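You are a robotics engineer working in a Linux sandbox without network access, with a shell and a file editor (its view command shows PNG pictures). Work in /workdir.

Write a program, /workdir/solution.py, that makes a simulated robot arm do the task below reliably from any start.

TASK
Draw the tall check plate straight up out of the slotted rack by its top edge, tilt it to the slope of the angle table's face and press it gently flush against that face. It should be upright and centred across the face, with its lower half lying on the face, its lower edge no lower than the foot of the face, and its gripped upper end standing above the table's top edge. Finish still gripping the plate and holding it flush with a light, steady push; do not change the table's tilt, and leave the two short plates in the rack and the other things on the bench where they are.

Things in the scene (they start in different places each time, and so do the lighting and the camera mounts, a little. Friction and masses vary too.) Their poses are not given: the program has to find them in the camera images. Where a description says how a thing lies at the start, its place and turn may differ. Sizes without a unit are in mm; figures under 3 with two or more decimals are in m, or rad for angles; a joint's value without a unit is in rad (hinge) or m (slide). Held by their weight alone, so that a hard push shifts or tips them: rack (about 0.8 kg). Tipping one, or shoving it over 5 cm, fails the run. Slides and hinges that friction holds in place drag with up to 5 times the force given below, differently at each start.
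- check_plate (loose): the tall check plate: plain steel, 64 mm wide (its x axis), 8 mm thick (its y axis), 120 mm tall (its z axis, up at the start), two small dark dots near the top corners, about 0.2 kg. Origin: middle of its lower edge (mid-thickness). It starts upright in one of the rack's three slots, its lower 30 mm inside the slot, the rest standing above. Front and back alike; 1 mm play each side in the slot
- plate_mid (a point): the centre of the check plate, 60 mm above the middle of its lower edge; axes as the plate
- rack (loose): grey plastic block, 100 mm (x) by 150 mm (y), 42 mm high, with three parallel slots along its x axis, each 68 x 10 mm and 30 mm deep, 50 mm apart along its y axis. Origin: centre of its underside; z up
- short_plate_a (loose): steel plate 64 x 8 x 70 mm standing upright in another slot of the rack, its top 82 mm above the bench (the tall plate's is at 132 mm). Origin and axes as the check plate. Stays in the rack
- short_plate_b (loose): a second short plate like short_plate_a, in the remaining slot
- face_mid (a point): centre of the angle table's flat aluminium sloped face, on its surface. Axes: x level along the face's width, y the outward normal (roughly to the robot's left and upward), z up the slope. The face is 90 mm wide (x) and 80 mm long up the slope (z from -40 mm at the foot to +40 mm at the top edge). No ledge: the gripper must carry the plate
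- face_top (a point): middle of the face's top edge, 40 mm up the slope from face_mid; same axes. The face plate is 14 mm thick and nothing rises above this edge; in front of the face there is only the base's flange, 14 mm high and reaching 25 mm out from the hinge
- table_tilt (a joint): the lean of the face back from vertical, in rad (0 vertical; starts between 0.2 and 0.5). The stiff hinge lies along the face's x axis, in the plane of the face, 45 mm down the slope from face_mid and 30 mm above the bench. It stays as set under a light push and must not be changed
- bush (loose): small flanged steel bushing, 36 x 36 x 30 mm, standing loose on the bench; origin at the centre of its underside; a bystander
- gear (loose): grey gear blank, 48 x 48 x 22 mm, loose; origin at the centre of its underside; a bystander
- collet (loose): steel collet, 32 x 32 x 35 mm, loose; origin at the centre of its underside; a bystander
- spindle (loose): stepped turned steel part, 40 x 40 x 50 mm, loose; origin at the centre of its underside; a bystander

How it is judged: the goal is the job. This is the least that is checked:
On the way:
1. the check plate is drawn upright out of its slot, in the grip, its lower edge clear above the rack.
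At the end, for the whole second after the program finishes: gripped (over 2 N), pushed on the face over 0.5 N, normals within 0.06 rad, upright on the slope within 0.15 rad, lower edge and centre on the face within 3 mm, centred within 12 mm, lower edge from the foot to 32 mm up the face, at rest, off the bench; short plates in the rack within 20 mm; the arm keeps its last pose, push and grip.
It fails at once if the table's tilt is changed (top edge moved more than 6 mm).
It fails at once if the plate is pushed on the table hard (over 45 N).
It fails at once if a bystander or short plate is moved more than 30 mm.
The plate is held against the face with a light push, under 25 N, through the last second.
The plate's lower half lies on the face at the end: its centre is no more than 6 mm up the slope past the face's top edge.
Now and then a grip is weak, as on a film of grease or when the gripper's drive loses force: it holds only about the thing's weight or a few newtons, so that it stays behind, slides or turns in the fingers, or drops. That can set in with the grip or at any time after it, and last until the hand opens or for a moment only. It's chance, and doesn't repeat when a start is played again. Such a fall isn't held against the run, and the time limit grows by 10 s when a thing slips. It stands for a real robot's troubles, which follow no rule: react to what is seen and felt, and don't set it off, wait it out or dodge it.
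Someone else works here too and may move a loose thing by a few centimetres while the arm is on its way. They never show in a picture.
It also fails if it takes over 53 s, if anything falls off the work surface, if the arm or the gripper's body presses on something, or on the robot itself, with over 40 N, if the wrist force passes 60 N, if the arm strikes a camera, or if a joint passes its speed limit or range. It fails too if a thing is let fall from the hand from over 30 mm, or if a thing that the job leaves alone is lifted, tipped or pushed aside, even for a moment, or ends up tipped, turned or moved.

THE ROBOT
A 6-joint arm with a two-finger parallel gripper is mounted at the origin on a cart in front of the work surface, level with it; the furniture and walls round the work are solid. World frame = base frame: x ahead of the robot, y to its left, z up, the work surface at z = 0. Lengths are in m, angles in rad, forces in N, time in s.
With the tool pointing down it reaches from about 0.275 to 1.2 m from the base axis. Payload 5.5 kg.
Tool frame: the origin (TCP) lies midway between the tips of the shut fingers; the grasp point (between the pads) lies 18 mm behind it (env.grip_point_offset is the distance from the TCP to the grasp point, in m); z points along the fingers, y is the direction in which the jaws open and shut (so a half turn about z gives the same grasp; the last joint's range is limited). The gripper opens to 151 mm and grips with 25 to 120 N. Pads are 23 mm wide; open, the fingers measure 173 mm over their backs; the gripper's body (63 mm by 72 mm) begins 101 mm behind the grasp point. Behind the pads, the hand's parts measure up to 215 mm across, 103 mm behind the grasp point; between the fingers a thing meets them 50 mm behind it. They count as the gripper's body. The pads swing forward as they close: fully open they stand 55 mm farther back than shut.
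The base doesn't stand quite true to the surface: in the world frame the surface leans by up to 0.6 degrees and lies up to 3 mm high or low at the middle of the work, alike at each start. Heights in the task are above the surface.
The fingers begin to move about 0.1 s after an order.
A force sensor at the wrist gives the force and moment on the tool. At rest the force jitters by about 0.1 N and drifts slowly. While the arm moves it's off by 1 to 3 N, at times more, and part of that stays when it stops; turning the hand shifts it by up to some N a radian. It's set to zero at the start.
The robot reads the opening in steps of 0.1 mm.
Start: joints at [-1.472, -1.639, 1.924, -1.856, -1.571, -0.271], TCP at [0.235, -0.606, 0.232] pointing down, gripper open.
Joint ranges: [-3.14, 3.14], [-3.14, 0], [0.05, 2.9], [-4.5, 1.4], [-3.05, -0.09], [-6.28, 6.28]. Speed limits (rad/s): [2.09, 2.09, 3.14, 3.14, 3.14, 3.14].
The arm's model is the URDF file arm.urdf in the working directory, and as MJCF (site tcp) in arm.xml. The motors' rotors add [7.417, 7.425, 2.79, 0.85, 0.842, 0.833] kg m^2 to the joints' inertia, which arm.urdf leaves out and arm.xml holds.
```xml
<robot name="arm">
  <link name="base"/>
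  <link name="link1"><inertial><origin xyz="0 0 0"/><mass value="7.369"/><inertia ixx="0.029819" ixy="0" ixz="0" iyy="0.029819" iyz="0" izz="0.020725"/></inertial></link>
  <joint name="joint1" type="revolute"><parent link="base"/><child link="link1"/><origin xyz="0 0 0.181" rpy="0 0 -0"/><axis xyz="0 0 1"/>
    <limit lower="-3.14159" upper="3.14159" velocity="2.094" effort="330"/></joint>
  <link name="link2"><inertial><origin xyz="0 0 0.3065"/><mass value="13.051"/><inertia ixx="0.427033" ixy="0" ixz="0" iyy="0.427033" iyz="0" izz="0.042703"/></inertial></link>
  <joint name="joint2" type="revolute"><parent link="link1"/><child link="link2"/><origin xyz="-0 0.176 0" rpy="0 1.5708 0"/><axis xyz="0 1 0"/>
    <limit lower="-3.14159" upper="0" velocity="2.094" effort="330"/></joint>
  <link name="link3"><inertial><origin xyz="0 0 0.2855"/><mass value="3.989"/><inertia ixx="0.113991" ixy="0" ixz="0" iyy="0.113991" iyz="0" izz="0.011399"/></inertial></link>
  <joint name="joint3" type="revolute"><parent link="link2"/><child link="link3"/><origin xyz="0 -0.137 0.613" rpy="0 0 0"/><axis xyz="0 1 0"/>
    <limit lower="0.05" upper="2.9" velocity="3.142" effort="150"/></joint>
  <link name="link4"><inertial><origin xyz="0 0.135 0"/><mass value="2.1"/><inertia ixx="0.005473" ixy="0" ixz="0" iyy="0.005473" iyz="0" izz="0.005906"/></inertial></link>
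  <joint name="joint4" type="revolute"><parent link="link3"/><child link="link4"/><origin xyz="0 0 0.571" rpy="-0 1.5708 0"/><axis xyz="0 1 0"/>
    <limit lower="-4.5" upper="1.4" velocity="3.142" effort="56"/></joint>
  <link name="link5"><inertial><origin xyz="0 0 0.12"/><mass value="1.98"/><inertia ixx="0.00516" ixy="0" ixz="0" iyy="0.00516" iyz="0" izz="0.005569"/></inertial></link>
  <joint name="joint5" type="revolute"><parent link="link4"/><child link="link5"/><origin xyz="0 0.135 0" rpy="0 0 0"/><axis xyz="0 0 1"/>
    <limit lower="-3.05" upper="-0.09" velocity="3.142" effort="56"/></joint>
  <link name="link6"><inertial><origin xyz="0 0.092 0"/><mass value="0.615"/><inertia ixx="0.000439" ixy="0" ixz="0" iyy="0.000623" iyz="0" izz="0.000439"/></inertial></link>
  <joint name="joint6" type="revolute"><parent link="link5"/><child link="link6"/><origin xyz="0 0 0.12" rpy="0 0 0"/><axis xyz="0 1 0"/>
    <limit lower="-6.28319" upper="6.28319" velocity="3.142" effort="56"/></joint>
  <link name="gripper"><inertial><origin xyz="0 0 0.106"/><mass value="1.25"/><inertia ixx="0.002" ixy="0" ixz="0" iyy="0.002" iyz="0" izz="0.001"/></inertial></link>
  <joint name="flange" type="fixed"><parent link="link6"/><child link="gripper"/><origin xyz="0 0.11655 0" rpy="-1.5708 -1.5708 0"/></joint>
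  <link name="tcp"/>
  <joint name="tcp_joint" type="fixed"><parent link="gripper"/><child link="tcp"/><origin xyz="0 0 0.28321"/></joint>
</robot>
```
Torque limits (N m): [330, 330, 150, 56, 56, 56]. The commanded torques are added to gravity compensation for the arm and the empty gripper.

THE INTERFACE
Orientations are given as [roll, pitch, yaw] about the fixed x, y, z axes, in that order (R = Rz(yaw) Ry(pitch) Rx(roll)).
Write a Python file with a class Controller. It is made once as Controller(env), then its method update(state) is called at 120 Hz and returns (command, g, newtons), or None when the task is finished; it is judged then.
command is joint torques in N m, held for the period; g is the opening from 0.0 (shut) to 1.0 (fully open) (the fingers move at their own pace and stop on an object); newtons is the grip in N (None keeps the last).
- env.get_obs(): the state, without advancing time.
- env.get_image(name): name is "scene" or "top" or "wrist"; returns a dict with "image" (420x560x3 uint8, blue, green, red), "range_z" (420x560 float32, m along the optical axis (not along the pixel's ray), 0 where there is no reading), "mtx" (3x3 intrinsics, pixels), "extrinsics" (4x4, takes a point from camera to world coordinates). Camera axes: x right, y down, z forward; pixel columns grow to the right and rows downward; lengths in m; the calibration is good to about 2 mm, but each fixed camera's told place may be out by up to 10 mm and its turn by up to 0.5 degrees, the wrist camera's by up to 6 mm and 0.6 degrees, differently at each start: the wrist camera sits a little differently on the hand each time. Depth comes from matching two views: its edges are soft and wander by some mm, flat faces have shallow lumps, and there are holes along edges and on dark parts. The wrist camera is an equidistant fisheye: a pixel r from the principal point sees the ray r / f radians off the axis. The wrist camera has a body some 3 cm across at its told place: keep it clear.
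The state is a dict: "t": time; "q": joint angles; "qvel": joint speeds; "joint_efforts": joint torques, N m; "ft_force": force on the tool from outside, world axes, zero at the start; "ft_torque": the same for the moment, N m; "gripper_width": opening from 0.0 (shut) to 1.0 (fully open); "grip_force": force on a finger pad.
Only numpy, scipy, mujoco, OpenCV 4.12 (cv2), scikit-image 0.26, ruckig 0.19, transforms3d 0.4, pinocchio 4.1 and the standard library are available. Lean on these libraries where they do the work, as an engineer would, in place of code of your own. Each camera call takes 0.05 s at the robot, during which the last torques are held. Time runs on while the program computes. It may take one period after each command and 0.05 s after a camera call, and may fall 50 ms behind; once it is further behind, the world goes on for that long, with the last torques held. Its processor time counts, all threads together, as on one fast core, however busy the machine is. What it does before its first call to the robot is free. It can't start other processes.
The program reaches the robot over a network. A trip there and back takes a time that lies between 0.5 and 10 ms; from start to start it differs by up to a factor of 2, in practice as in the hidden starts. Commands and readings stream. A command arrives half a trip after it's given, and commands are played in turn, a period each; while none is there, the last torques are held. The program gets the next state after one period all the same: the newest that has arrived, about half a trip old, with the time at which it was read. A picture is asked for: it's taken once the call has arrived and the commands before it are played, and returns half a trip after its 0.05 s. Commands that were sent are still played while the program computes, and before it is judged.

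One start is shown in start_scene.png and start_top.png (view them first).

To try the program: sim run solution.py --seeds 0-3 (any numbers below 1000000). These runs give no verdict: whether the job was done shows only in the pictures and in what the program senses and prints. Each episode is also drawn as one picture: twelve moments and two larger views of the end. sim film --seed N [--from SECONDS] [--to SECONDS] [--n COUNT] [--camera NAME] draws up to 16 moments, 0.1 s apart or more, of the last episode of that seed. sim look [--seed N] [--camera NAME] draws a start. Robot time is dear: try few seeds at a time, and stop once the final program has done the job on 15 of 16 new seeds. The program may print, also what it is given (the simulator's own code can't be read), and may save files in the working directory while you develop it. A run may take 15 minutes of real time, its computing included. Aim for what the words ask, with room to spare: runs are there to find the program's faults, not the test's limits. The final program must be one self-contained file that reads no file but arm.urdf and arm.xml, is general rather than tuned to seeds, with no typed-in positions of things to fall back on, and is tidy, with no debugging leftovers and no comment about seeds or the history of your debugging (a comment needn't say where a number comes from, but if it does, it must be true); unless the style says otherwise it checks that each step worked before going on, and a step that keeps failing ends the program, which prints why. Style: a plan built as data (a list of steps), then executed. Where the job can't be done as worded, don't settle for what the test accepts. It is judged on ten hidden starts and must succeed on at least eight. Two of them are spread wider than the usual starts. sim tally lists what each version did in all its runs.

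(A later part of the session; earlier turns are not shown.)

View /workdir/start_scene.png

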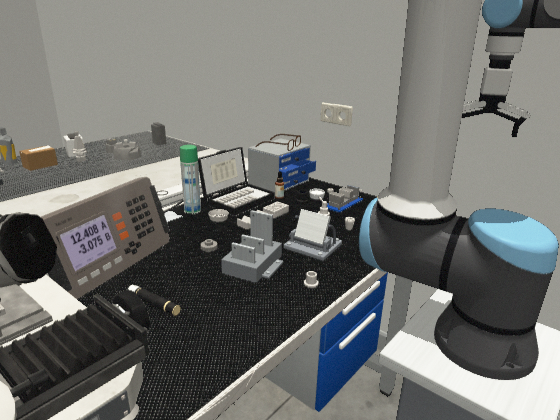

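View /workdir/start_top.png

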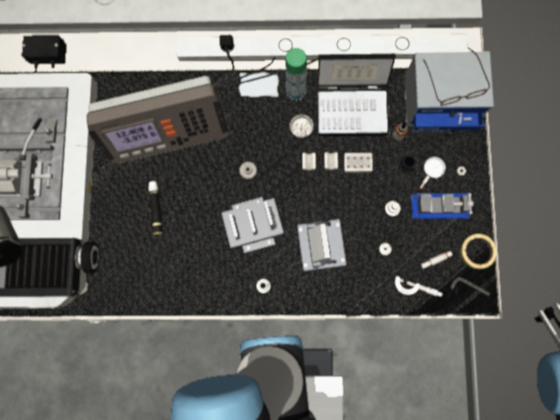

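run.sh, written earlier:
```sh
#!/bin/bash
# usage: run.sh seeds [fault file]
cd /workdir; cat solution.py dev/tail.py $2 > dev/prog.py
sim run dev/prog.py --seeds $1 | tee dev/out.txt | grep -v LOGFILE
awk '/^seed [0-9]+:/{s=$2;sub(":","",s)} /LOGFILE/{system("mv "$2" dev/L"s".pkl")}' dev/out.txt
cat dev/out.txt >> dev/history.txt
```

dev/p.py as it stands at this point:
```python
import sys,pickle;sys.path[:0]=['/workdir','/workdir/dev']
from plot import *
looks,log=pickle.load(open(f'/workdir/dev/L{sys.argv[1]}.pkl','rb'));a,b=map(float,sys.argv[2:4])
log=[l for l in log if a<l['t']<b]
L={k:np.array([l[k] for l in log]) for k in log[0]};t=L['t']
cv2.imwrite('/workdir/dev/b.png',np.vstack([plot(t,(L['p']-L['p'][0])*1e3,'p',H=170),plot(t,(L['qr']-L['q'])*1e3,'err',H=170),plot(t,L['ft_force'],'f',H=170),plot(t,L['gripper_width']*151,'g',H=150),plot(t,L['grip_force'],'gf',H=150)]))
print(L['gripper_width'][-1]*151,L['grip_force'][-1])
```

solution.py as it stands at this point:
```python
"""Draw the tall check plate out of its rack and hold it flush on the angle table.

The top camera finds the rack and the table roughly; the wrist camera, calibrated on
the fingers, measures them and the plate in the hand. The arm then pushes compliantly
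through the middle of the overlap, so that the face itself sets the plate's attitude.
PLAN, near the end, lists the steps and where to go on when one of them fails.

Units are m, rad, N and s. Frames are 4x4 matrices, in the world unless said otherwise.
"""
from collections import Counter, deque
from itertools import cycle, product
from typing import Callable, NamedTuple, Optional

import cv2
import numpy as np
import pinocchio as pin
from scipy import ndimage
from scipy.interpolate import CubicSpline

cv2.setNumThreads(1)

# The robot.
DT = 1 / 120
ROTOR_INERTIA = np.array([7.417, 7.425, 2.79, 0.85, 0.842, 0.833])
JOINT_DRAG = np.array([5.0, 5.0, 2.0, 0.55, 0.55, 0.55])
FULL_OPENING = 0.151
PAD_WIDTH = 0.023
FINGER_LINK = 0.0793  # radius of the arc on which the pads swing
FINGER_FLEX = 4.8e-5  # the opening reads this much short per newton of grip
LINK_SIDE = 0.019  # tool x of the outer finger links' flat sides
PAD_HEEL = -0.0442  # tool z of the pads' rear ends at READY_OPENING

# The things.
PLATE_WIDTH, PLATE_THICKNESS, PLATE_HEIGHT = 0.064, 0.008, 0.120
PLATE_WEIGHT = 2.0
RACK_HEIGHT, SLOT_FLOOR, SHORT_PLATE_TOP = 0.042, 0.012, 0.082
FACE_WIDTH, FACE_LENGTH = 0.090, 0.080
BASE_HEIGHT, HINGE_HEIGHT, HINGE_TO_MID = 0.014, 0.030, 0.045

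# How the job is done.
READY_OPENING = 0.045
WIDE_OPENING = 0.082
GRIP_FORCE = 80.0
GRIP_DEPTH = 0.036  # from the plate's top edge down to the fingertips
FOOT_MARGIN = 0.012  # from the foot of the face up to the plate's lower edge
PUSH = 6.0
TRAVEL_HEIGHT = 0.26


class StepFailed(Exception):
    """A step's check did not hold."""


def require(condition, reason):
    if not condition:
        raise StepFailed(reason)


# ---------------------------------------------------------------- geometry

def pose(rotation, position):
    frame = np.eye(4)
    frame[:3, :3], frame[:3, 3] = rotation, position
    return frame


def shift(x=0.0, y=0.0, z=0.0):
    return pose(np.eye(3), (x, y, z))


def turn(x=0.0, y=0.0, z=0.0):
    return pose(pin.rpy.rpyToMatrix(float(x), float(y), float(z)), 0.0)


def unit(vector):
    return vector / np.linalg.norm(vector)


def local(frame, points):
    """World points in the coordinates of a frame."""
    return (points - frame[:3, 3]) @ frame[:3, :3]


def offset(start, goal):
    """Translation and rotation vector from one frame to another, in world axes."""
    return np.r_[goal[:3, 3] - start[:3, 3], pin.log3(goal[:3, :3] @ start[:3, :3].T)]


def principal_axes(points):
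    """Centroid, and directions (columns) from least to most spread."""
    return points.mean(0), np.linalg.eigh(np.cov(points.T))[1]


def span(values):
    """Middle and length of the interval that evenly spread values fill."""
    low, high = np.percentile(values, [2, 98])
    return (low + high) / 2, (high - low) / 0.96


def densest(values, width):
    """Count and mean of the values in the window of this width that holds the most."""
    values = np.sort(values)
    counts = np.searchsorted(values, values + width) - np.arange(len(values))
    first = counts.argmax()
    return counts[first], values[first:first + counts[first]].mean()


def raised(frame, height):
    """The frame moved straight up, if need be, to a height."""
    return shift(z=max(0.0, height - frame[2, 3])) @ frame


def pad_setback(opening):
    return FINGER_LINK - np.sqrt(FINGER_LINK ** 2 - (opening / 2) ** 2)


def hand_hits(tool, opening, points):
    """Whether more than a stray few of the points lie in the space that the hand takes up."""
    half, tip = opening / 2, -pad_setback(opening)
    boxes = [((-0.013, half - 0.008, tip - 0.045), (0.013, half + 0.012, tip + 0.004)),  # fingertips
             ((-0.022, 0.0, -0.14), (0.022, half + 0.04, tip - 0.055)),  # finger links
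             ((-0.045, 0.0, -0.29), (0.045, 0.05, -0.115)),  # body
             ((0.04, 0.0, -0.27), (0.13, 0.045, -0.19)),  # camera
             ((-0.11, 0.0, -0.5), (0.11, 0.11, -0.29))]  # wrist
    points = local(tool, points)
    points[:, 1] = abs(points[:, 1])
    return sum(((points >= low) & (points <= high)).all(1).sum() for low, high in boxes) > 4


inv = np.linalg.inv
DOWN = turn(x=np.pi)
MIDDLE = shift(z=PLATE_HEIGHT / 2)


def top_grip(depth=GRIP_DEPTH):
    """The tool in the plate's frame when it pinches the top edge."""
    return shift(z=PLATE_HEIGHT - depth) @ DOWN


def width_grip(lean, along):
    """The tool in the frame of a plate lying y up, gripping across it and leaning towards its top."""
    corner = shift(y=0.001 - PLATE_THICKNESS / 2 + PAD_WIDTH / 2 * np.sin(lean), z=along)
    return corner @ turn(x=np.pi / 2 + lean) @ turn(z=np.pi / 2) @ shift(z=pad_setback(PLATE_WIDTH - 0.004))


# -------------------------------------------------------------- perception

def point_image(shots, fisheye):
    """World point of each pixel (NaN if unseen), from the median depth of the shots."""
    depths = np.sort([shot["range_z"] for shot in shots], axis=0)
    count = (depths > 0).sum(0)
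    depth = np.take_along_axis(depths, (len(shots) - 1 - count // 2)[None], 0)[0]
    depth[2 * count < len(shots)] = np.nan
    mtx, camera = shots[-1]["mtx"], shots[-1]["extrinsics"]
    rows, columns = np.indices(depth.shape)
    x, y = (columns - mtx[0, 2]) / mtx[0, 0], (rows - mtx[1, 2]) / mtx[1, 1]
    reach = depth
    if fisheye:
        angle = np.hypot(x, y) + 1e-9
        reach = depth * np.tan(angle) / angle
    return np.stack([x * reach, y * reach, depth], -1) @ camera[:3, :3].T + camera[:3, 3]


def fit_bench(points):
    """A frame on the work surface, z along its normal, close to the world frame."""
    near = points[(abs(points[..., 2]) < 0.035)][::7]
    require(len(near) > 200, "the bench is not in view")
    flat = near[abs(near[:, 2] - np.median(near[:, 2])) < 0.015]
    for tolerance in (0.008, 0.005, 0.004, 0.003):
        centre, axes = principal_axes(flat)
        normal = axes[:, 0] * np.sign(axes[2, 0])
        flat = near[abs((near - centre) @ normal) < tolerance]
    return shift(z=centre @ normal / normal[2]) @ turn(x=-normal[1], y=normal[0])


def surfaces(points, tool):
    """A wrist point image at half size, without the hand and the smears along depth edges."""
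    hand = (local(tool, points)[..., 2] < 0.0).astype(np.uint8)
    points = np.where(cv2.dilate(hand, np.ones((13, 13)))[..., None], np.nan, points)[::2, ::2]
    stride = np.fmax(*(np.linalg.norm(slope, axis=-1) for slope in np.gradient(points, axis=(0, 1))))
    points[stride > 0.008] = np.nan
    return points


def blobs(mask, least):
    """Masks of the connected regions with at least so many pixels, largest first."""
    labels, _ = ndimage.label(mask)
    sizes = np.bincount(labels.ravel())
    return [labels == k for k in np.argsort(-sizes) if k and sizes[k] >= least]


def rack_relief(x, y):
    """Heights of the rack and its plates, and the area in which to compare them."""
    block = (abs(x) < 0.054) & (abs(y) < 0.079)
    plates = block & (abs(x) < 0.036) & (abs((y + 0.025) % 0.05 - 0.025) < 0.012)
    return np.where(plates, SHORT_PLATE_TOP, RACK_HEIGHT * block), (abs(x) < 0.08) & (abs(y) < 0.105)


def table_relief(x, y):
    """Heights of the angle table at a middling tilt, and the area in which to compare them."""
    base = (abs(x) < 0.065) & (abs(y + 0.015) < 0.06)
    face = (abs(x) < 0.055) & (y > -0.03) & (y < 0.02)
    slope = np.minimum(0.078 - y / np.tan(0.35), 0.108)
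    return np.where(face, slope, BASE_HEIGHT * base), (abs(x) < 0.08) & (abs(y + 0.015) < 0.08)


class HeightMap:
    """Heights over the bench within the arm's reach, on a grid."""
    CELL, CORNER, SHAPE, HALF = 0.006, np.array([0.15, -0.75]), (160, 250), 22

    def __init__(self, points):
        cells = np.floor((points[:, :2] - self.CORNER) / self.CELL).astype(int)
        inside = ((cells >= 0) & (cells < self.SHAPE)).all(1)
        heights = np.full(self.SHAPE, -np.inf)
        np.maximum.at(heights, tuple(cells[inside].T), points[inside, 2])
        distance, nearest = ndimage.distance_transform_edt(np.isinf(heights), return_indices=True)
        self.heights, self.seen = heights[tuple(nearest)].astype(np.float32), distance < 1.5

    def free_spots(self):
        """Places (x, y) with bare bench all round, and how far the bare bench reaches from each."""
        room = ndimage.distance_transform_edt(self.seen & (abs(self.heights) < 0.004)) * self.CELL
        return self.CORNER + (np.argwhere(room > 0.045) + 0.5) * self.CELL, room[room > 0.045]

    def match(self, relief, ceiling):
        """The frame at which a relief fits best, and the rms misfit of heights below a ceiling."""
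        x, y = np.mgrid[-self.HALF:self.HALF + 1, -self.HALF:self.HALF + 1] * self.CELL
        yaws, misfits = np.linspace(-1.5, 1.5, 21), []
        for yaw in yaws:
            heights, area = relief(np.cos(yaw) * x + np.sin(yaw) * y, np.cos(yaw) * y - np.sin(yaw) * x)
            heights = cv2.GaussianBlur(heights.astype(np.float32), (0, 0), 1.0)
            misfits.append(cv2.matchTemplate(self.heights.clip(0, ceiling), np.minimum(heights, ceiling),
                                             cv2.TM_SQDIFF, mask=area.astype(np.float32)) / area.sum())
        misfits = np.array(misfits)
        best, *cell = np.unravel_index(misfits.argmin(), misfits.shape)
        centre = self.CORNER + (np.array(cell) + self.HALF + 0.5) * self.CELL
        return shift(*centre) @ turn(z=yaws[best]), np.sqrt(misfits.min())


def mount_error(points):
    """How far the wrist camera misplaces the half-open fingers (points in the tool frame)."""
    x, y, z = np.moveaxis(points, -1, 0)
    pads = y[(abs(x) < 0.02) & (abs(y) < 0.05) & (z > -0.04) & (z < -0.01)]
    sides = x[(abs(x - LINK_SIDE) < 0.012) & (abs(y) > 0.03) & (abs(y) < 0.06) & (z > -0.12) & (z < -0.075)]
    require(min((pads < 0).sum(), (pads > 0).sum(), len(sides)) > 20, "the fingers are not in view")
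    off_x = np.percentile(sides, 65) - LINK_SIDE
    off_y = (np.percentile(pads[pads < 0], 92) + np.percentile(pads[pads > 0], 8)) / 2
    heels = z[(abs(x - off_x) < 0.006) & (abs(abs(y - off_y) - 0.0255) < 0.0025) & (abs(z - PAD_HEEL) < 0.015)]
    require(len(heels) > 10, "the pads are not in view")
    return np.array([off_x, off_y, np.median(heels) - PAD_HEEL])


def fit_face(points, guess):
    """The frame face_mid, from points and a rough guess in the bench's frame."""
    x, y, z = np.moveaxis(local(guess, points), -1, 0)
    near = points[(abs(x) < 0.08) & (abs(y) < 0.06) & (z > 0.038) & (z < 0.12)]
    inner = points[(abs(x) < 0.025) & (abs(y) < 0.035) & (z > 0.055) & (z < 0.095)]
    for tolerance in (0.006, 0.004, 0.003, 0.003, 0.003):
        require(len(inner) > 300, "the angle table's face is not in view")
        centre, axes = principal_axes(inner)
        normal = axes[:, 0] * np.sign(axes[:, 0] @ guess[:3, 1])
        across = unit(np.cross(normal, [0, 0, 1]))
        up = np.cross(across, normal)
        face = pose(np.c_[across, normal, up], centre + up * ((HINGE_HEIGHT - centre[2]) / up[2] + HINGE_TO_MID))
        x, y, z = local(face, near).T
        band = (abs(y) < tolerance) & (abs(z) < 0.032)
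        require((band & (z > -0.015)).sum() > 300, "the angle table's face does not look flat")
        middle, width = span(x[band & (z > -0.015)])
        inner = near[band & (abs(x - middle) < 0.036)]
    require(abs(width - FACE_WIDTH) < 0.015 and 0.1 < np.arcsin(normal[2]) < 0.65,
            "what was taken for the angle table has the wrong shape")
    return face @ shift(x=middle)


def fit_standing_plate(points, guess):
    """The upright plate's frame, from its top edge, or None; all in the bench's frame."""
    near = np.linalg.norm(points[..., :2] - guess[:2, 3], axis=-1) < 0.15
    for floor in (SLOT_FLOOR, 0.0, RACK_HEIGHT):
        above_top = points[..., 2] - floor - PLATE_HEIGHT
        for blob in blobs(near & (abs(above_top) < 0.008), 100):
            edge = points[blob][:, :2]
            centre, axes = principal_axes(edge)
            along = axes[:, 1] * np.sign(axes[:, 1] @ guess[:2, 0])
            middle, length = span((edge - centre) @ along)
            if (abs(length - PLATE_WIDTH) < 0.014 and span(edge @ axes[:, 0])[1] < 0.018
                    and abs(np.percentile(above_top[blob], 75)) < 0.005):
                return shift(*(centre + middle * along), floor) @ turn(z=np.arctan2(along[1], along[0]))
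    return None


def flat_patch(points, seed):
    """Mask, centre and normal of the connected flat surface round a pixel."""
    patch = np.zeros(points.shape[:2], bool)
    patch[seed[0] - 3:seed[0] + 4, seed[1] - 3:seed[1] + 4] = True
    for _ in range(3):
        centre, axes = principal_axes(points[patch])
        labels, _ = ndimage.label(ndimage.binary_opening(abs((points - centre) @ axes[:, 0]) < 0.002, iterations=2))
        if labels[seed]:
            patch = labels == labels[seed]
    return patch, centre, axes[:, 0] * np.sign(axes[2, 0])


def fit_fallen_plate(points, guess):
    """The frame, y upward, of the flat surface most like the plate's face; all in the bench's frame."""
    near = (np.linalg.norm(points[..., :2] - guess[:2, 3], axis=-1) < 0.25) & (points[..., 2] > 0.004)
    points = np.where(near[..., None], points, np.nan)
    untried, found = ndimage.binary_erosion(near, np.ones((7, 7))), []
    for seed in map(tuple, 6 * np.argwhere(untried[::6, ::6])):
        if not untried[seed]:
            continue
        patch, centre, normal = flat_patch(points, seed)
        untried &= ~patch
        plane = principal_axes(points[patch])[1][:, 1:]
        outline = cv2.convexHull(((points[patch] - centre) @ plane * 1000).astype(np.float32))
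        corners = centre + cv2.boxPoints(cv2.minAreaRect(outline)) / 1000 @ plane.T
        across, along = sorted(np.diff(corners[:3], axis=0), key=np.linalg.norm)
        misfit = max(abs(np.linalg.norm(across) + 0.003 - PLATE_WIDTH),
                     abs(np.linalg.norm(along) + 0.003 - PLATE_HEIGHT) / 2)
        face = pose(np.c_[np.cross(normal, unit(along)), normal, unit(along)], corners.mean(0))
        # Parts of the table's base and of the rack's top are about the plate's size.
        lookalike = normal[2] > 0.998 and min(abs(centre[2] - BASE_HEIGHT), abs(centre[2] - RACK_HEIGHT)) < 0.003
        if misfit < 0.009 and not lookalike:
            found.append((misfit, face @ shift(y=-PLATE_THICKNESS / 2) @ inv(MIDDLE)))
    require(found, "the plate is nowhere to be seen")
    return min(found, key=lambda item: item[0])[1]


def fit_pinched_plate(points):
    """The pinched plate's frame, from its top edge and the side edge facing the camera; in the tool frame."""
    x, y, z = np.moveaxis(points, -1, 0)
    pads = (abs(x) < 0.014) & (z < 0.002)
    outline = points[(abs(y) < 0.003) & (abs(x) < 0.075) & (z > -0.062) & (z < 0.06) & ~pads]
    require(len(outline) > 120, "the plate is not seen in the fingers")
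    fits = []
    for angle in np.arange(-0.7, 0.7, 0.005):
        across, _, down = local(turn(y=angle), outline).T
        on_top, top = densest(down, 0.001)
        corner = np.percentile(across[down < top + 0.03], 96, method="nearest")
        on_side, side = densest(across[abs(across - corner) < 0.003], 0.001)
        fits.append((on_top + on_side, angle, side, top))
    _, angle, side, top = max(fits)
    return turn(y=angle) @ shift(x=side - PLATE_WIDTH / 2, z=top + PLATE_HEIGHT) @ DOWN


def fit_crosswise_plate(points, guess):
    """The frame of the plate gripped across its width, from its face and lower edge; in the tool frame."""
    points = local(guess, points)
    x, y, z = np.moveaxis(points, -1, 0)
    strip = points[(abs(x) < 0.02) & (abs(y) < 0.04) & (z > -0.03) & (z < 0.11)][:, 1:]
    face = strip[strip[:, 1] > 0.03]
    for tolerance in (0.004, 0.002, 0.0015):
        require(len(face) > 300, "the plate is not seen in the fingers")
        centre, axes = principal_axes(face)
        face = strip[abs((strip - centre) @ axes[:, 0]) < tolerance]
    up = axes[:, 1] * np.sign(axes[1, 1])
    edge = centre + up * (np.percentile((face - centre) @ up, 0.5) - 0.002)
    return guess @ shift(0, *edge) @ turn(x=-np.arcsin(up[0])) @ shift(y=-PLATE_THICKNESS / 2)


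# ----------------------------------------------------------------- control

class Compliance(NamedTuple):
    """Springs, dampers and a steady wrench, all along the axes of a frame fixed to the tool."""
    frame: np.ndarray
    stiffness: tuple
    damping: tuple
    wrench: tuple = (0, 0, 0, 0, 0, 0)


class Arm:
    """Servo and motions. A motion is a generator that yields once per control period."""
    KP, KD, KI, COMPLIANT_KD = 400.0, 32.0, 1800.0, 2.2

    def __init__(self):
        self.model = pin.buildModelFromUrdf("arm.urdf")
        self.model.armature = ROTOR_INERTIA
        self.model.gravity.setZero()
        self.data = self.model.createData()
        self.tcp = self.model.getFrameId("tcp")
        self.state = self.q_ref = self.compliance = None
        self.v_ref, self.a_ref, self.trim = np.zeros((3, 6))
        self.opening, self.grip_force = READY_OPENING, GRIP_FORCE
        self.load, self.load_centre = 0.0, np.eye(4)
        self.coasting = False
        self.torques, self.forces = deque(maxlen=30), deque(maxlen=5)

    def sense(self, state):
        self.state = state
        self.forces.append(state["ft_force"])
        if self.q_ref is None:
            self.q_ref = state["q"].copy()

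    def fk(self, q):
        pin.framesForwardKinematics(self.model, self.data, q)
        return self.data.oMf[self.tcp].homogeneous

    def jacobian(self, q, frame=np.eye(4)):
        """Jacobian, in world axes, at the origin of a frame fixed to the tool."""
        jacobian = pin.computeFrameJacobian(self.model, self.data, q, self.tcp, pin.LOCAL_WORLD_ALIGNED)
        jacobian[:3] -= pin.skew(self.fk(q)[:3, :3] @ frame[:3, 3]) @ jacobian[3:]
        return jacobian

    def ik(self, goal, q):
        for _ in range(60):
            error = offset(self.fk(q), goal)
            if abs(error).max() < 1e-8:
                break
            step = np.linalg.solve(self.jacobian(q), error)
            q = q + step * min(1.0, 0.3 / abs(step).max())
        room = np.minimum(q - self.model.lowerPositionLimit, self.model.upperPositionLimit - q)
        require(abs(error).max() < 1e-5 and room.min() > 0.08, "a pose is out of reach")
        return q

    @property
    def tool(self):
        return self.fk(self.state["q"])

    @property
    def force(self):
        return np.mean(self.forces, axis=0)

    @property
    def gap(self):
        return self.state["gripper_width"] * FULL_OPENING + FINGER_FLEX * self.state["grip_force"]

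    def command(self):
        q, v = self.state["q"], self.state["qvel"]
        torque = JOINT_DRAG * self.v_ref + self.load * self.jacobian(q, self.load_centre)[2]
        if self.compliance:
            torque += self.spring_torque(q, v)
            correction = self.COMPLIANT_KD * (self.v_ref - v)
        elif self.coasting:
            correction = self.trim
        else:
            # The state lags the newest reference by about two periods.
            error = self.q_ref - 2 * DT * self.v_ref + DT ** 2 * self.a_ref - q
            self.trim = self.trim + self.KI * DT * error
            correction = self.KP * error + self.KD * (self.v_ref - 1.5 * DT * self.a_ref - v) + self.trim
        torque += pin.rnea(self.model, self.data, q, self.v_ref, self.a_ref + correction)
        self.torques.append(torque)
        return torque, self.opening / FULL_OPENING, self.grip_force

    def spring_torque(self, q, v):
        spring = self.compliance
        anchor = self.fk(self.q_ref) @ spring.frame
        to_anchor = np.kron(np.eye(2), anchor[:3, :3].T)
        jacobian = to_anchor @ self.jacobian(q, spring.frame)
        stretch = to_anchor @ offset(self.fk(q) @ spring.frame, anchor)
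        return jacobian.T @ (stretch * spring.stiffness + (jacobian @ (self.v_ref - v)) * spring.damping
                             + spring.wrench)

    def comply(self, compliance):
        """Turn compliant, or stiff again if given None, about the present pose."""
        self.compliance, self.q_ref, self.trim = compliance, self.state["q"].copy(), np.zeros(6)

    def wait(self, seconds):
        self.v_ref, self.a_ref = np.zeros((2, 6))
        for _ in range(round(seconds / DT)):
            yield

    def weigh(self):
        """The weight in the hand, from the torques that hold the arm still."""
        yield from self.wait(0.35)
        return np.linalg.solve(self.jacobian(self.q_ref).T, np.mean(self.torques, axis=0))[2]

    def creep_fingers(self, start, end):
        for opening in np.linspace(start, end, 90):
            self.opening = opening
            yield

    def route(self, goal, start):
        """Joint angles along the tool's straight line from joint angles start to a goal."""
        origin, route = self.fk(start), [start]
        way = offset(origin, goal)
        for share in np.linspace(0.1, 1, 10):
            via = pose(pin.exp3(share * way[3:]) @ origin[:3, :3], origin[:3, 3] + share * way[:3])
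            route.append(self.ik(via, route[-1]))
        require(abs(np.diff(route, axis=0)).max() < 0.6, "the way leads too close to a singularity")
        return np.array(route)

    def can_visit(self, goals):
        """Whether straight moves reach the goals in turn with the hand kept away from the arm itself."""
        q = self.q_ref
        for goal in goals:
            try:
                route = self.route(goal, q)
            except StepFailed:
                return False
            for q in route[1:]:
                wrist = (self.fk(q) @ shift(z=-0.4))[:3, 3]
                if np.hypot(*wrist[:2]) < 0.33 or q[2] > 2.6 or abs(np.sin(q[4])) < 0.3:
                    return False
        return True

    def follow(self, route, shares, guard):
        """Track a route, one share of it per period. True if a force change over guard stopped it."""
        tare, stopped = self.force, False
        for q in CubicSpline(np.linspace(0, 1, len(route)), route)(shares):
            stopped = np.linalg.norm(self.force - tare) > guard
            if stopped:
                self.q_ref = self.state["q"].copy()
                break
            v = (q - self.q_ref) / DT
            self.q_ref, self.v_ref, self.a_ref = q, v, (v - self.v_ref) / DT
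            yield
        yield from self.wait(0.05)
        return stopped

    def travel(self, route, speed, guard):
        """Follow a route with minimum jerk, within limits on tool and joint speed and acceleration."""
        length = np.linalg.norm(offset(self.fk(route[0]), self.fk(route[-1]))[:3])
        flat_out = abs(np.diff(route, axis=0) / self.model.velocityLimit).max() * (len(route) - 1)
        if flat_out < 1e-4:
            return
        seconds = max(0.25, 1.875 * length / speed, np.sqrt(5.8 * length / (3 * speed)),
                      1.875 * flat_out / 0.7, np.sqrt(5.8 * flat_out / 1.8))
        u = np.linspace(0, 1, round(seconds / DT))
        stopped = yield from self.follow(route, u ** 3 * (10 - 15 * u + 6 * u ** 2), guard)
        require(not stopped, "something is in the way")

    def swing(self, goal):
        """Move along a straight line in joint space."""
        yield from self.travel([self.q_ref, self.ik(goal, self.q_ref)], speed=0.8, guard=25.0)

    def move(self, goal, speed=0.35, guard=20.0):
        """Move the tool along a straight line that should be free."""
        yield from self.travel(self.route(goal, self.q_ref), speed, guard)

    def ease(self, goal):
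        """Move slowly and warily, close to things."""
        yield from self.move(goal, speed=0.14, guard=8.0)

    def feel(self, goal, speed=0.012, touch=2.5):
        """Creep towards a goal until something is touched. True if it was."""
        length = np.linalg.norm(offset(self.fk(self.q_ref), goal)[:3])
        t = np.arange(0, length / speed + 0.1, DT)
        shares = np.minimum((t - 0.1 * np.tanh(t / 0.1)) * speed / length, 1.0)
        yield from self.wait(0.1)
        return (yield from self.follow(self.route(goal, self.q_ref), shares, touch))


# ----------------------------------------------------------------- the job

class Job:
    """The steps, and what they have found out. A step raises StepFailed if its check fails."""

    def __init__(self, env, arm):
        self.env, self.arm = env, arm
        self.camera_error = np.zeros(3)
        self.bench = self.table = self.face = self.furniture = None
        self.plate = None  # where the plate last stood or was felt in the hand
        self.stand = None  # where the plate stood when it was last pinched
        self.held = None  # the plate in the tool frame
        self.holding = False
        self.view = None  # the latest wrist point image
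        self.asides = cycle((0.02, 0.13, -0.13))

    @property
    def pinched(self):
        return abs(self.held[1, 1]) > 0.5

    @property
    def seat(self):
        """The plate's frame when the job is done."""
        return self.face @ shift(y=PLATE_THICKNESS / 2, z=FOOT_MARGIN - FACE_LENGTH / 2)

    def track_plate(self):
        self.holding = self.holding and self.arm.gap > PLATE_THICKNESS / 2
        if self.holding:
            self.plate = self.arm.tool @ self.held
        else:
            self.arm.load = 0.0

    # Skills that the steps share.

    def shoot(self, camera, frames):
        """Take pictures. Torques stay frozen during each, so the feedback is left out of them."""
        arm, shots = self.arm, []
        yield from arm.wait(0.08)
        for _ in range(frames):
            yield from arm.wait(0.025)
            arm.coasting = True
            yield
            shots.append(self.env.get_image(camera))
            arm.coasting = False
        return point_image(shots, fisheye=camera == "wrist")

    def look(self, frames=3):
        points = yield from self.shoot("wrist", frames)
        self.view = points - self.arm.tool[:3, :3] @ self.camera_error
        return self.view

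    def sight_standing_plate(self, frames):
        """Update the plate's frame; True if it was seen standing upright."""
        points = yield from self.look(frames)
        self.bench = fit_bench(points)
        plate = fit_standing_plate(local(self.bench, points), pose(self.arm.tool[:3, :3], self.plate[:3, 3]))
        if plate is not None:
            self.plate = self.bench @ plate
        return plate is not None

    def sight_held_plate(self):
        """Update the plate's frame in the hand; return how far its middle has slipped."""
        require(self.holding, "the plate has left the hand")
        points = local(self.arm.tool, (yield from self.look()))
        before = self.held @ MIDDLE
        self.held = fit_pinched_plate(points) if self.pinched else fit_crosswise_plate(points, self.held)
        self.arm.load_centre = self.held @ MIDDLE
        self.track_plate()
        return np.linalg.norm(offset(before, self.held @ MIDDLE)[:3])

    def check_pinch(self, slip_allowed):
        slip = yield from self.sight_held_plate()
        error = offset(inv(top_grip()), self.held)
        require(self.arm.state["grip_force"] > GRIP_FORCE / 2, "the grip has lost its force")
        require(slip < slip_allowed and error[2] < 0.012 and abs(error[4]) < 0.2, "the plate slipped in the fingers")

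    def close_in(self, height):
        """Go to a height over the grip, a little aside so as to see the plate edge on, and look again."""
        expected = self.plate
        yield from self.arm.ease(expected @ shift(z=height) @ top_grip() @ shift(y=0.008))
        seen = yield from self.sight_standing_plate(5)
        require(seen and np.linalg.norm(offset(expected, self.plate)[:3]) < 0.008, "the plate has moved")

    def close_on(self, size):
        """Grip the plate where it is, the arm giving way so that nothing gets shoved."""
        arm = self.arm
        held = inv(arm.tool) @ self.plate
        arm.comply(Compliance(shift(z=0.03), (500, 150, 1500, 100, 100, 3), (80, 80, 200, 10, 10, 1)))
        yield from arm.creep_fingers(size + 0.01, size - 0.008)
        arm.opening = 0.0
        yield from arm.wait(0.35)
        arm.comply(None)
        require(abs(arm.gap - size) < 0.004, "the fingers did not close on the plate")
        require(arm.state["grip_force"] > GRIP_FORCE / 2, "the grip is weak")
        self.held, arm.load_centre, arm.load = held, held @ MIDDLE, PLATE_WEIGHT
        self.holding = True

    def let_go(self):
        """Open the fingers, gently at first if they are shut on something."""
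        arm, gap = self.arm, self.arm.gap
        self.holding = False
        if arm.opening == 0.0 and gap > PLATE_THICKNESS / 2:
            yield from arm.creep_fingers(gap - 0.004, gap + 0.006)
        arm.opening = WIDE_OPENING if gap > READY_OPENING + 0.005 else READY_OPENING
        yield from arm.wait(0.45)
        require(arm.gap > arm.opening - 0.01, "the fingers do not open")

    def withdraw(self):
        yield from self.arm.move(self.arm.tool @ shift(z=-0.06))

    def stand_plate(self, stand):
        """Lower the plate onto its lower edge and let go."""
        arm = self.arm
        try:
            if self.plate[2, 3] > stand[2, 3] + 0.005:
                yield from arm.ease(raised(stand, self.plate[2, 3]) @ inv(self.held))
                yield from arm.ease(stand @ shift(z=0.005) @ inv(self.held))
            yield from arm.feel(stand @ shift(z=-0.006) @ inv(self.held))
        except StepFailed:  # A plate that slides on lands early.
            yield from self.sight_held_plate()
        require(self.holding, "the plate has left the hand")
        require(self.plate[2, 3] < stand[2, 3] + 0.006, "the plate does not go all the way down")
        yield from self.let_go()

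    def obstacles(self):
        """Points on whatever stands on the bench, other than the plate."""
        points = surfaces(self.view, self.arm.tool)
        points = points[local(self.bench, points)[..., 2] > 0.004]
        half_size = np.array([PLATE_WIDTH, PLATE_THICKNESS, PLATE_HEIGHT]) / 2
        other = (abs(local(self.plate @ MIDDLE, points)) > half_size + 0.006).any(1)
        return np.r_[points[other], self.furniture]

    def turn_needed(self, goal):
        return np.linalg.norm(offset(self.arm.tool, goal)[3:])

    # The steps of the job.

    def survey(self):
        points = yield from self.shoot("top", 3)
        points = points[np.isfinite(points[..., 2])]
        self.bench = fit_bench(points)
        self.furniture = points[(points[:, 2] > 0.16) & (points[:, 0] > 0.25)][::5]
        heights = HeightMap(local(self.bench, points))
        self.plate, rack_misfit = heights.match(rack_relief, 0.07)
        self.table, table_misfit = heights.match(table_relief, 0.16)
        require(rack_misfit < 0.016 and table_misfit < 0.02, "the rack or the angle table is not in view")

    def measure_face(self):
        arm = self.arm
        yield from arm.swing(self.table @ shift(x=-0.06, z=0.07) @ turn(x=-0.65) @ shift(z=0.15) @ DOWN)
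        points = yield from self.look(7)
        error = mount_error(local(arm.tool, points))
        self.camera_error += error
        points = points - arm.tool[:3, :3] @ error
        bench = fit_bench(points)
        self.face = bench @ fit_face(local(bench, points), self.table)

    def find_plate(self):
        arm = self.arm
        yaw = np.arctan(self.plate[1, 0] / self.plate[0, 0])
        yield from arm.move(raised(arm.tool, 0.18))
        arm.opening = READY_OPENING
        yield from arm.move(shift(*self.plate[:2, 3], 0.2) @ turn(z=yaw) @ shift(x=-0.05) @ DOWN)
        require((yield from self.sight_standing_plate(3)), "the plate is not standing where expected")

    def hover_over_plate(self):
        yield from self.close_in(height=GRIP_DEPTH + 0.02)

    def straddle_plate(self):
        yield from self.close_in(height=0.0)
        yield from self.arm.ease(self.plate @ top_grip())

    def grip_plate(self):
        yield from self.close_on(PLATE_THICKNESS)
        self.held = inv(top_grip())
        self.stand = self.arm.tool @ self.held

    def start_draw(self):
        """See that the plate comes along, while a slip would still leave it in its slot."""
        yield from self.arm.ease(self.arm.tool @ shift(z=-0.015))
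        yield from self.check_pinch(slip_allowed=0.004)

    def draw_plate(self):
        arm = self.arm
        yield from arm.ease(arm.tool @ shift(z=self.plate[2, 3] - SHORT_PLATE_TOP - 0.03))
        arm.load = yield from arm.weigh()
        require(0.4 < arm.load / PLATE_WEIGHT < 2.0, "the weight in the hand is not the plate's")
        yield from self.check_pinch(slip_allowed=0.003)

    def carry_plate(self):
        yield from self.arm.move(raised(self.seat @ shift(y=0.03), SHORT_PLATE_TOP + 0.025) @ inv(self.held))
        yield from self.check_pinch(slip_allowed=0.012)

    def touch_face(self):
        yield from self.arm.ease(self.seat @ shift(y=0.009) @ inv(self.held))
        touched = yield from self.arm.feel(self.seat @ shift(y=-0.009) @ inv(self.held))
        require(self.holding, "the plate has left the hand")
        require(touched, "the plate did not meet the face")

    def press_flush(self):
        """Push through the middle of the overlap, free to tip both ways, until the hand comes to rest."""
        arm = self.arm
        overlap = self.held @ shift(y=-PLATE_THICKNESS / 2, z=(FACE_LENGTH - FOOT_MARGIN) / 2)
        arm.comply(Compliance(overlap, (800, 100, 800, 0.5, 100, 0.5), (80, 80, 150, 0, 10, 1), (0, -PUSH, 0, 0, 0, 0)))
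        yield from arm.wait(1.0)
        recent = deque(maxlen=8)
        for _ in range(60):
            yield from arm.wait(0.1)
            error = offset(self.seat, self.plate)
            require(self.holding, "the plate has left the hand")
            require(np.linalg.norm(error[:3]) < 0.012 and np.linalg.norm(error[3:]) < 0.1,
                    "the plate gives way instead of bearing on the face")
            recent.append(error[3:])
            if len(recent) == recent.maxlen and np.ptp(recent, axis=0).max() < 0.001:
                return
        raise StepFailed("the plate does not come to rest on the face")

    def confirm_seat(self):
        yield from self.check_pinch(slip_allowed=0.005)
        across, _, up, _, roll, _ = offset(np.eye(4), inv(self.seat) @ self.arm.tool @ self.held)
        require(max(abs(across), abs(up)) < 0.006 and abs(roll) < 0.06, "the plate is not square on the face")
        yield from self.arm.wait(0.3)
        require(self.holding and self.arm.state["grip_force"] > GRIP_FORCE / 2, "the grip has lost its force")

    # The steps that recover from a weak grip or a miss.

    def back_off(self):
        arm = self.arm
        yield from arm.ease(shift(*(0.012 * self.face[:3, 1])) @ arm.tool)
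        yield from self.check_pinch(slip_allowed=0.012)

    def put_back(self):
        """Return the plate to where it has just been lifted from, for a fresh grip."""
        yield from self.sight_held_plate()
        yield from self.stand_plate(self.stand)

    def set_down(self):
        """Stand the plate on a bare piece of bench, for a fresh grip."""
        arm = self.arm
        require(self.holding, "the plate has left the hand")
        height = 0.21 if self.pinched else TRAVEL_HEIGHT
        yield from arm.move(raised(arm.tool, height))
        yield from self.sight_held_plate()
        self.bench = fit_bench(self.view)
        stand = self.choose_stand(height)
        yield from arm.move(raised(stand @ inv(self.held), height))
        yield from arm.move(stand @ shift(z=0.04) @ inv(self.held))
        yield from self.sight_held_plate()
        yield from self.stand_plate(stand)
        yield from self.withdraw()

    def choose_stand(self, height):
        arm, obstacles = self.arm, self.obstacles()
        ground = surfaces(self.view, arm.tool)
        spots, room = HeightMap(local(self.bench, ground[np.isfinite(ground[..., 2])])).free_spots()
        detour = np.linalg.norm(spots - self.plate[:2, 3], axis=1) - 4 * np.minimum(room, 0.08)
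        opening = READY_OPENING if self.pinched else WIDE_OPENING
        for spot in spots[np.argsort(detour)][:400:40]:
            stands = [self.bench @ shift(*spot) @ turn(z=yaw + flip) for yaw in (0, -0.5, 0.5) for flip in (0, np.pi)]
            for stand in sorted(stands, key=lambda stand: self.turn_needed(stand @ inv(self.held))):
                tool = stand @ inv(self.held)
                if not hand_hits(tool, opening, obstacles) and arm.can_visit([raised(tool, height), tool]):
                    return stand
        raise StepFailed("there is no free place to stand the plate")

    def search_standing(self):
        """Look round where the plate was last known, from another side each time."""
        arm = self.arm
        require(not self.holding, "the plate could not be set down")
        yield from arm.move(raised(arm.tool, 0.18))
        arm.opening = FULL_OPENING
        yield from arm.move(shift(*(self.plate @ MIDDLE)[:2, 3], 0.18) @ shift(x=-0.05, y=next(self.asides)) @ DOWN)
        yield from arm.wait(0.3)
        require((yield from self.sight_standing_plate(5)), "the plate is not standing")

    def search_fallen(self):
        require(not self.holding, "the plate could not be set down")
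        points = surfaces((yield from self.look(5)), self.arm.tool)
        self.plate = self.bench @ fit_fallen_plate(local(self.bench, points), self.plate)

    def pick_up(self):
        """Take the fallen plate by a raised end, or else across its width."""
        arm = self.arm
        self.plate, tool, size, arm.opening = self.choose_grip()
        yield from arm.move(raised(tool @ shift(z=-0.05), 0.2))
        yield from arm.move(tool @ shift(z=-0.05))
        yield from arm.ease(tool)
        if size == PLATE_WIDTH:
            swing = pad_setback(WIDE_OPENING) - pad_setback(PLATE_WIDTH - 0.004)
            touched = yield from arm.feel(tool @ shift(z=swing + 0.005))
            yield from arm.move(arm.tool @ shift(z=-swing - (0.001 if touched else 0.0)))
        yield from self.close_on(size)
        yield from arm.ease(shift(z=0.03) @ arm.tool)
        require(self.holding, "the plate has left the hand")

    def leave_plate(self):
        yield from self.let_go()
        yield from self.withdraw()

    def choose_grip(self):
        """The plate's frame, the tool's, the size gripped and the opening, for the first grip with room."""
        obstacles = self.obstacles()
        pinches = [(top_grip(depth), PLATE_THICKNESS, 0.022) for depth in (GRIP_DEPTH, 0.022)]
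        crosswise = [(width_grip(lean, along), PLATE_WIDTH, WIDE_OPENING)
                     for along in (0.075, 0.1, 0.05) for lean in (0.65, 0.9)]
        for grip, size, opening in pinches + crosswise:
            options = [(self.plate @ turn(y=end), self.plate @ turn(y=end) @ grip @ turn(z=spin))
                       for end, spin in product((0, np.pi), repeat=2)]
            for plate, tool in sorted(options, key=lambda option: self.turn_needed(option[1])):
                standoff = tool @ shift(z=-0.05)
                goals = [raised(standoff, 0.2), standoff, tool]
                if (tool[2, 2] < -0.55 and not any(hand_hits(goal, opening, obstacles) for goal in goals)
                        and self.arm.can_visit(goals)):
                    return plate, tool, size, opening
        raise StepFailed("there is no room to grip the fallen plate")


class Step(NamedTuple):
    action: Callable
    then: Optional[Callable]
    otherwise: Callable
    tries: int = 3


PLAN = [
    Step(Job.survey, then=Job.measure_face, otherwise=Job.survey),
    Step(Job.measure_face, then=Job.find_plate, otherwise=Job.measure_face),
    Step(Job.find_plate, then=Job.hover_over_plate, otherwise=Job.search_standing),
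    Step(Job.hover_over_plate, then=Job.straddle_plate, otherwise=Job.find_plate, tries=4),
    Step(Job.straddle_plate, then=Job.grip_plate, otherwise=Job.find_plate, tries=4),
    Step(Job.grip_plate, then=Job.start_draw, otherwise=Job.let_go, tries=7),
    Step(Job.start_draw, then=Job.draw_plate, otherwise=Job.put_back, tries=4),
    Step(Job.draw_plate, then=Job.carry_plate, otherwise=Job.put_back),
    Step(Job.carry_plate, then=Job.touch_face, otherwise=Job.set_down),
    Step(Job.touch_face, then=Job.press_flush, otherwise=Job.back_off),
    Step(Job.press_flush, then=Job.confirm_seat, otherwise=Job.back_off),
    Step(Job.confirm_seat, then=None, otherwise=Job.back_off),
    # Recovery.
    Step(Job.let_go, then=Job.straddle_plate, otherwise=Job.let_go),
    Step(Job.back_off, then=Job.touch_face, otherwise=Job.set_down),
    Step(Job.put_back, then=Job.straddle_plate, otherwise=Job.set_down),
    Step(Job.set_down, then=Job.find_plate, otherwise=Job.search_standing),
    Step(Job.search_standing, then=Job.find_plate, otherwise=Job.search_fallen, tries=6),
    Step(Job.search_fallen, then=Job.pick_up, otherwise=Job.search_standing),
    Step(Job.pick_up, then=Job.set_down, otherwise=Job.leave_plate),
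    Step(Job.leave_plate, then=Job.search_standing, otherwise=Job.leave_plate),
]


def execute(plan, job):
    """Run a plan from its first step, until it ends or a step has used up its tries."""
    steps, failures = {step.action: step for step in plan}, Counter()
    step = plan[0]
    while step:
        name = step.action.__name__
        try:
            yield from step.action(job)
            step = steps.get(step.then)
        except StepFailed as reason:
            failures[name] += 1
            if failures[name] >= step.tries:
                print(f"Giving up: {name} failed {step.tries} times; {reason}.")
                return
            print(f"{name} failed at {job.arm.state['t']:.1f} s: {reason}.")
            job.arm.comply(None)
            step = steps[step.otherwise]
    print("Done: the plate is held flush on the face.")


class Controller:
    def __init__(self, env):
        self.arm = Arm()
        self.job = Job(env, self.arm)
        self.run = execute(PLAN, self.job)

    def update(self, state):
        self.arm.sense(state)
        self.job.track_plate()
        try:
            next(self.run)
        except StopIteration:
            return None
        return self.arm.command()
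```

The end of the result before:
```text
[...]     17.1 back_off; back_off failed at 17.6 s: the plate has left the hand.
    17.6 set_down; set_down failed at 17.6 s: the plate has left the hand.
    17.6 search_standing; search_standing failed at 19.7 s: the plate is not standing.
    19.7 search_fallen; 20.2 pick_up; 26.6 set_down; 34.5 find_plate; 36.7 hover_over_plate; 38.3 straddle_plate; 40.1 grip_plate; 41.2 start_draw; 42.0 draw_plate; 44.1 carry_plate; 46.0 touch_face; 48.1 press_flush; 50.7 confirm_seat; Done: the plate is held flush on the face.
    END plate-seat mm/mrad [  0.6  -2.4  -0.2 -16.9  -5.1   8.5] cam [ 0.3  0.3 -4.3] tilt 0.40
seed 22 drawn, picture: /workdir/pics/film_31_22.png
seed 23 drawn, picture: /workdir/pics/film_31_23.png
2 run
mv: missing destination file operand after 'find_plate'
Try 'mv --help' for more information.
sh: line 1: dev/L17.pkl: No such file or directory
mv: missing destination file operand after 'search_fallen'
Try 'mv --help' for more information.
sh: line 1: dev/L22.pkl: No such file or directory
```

```bash
cd /workdir; sed -i 's/"mv "$2"/"mv "$NF"/; s/ | grep -v LOGFILE/ | sed "s,LOGFILE.*,,"/' dev/run.sh; grep LOGFILE dev/history.txt | tail -5; ls dev/log_*
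a=$(grep "find_plate; LOGFILE" dev/history.txt | awk '{print $NF}'|tail -1); mv $a dev/L17.pkl; a=$(grep "search_fallen.*LOGFILE" dev/history.txt | awk '{print $NF}'|tail -1); mv $a dev/L22.pkl
cat > dev/w.py <<'E'
import sys;sys.path[:0]=['/workdir','/workdir/dev']
from solution import *
import pickle
np.set_printoptions(linewidth=220,precision=3,suppress=True)
def proj(d,P):
    s=d['shots'][-1];Q=local(s['extrinsics'],P+d['tool'][:3,:3]@d['job']['camera_error']);r=np.hypot(Q[:,0],Q[:,1]);K=s['mtx']
    return Q[:,:2]*(np.arctan2(r,Q[:,2])/r*K[0,0])[:,None]+K[:2,2]
ims=[]
for i in sys.argv[2:]:
  for d in pickle.load(open(f'/workdir/dev/L{i}.pkl','rb'))[0]:
    if d['step'] not in sys.argv[1].split(','):continue
    im=d['shots'][-1]['image'].copy();j=d['job'];P=point_image(d['shots'],True)-d['tool'][:3,:3]@j['camera_error'];T=j['plate']
    try:
        if d['step']=='search_fallen':T=j['bench']@fit_fallen_plate(local(j['bench'],surfaces(P,d['tool'])),j['plate'])
        elif d['step'] in('find_plate','hover_over_plate'):
            b=fit_bench(P);S=fit_standing_plate(local(b,P),pose(d['tool'][:3,:3],T[:3,3]));print('  expected',T[:3,3],None if S is None else (b@S)[:3,3])
        print(i,d['step'],round(d['t'],1),'mid',(inv(j['bench'])@T@MIDDLE)[:3,3],'n',(inv(j['bench'])@T)[:3,1],'z',T[:3,2])
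    except StepFailed as e:print(i,e)
    C=np.array([[-.032,.004,0],[.032,.004,0],[.032,.004,.12],[-.032,.004,.12]])@T[:3,:3].T+T[:3,3]
    cv2.polylines(im,[np.int32(proj(d,C).round())],True,(0,0,255));im=cv2.resize(im[20:300,100:470],None,fx=1.35,fy=1.35);cv2.putText(im,f"{i} {d['step']} {d['t']:.1f}",(5,18),0,.6,(0,255,255));ims.append(im)
while len(ims)%4:ims.append(ims[0]*0)
cv2.imwrite('/workdir/dev/a.png',np.vstack([np.hstack(ims[k:k+4]) for k in range(0,len(ims),4)]))
E
python dev/w.py search_fallen,set_down 17 21 22
```

View /workdir/dev/a.png

```text
    51.9 find_plate; LOGFILE /workdir/dev/log_929461986.pkl
    LOGFILE /workdir/dev/log_24242203.pkl
    LOGFILE /workdir/dev/log_20474991.pkl
    25.6 search_fallen; 26.1 pick_up; 32.1 set_down; 39.2 find_plate; 41.3 hover_over_plate; 42.9 straddle_plate; 44.8 grip_plate; 45.9 start_draw; 46.6 draw_plate; 48.7 carry_plate; 50.0 touch_face; LOGFILE /workdir/dev/log_201182153.pkl
    LOGFILE /workdir/dev/log_169349337.pkl
dev/log_201182153.pkl
dev/log_929461986.pkl
17 search_fallen 15.4 mid [0.525 0.004 0.005] n [-0.002 -0.     1.   ] z [0.123 0.992 0.004]
17 search_fallen 24.6 mid [0.525 0.003 0.004] n [-0.    -0.001  1.   ] z [0.114 0.993 0.005]
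17 search_fallen 33.4 mid [0.525 0.002 0.004] n [0.    0.001 1.   ] z [-0.133 -0.991 -0.003]
17 set_down 41.3 mid [0.524 0.003 0.262] n [-0.001  0.001  1.   ] z [-0.131 -0.991 -0.003]
17 set_down 44.5 mid [0.711 0.147 0.1  ] n [-0.479  0.878 -0.   ] z [ 0.003 -0.009  1.   ]
21 search_fallen 17.9 mid [0.469 0.296 0.005] n [ 0.002 -0.002  1.   ] z [-0.987  0.159  0.007]
21 search_fallen 21.7 mid [0.469 0.296 0.005] n [0.004 0.    1.   ] z [-0.991  0.136  0.006]
21 search_fallen 25.8 mid [0.47  0.296 0.005] n [0.009 0.002 1.   ] z [-0.99   0.138  0.007]
22 search_fallen 19.1 mid [ 0.444 -0.008  0.057] n [0.191 0.88  0.434] z [ 0.081  0.436 -0.896]
22 search_fallen 26.1 mid [ 0.445 -0.008  0.057] n [0.196 0.877 0.439] z [-0.098 -0.436  0.895]
22 set_down 33.4 mid [ 0.445 -0.006  0.255] n [0.196 0.877 0.439] z [-0.097 -0.436  0.895]
22 set_down 35.7 mid [0.609 0.003 0.1  ] n [-0.  1. -0.] z [ 0.005 -0.009  1.   ]
```

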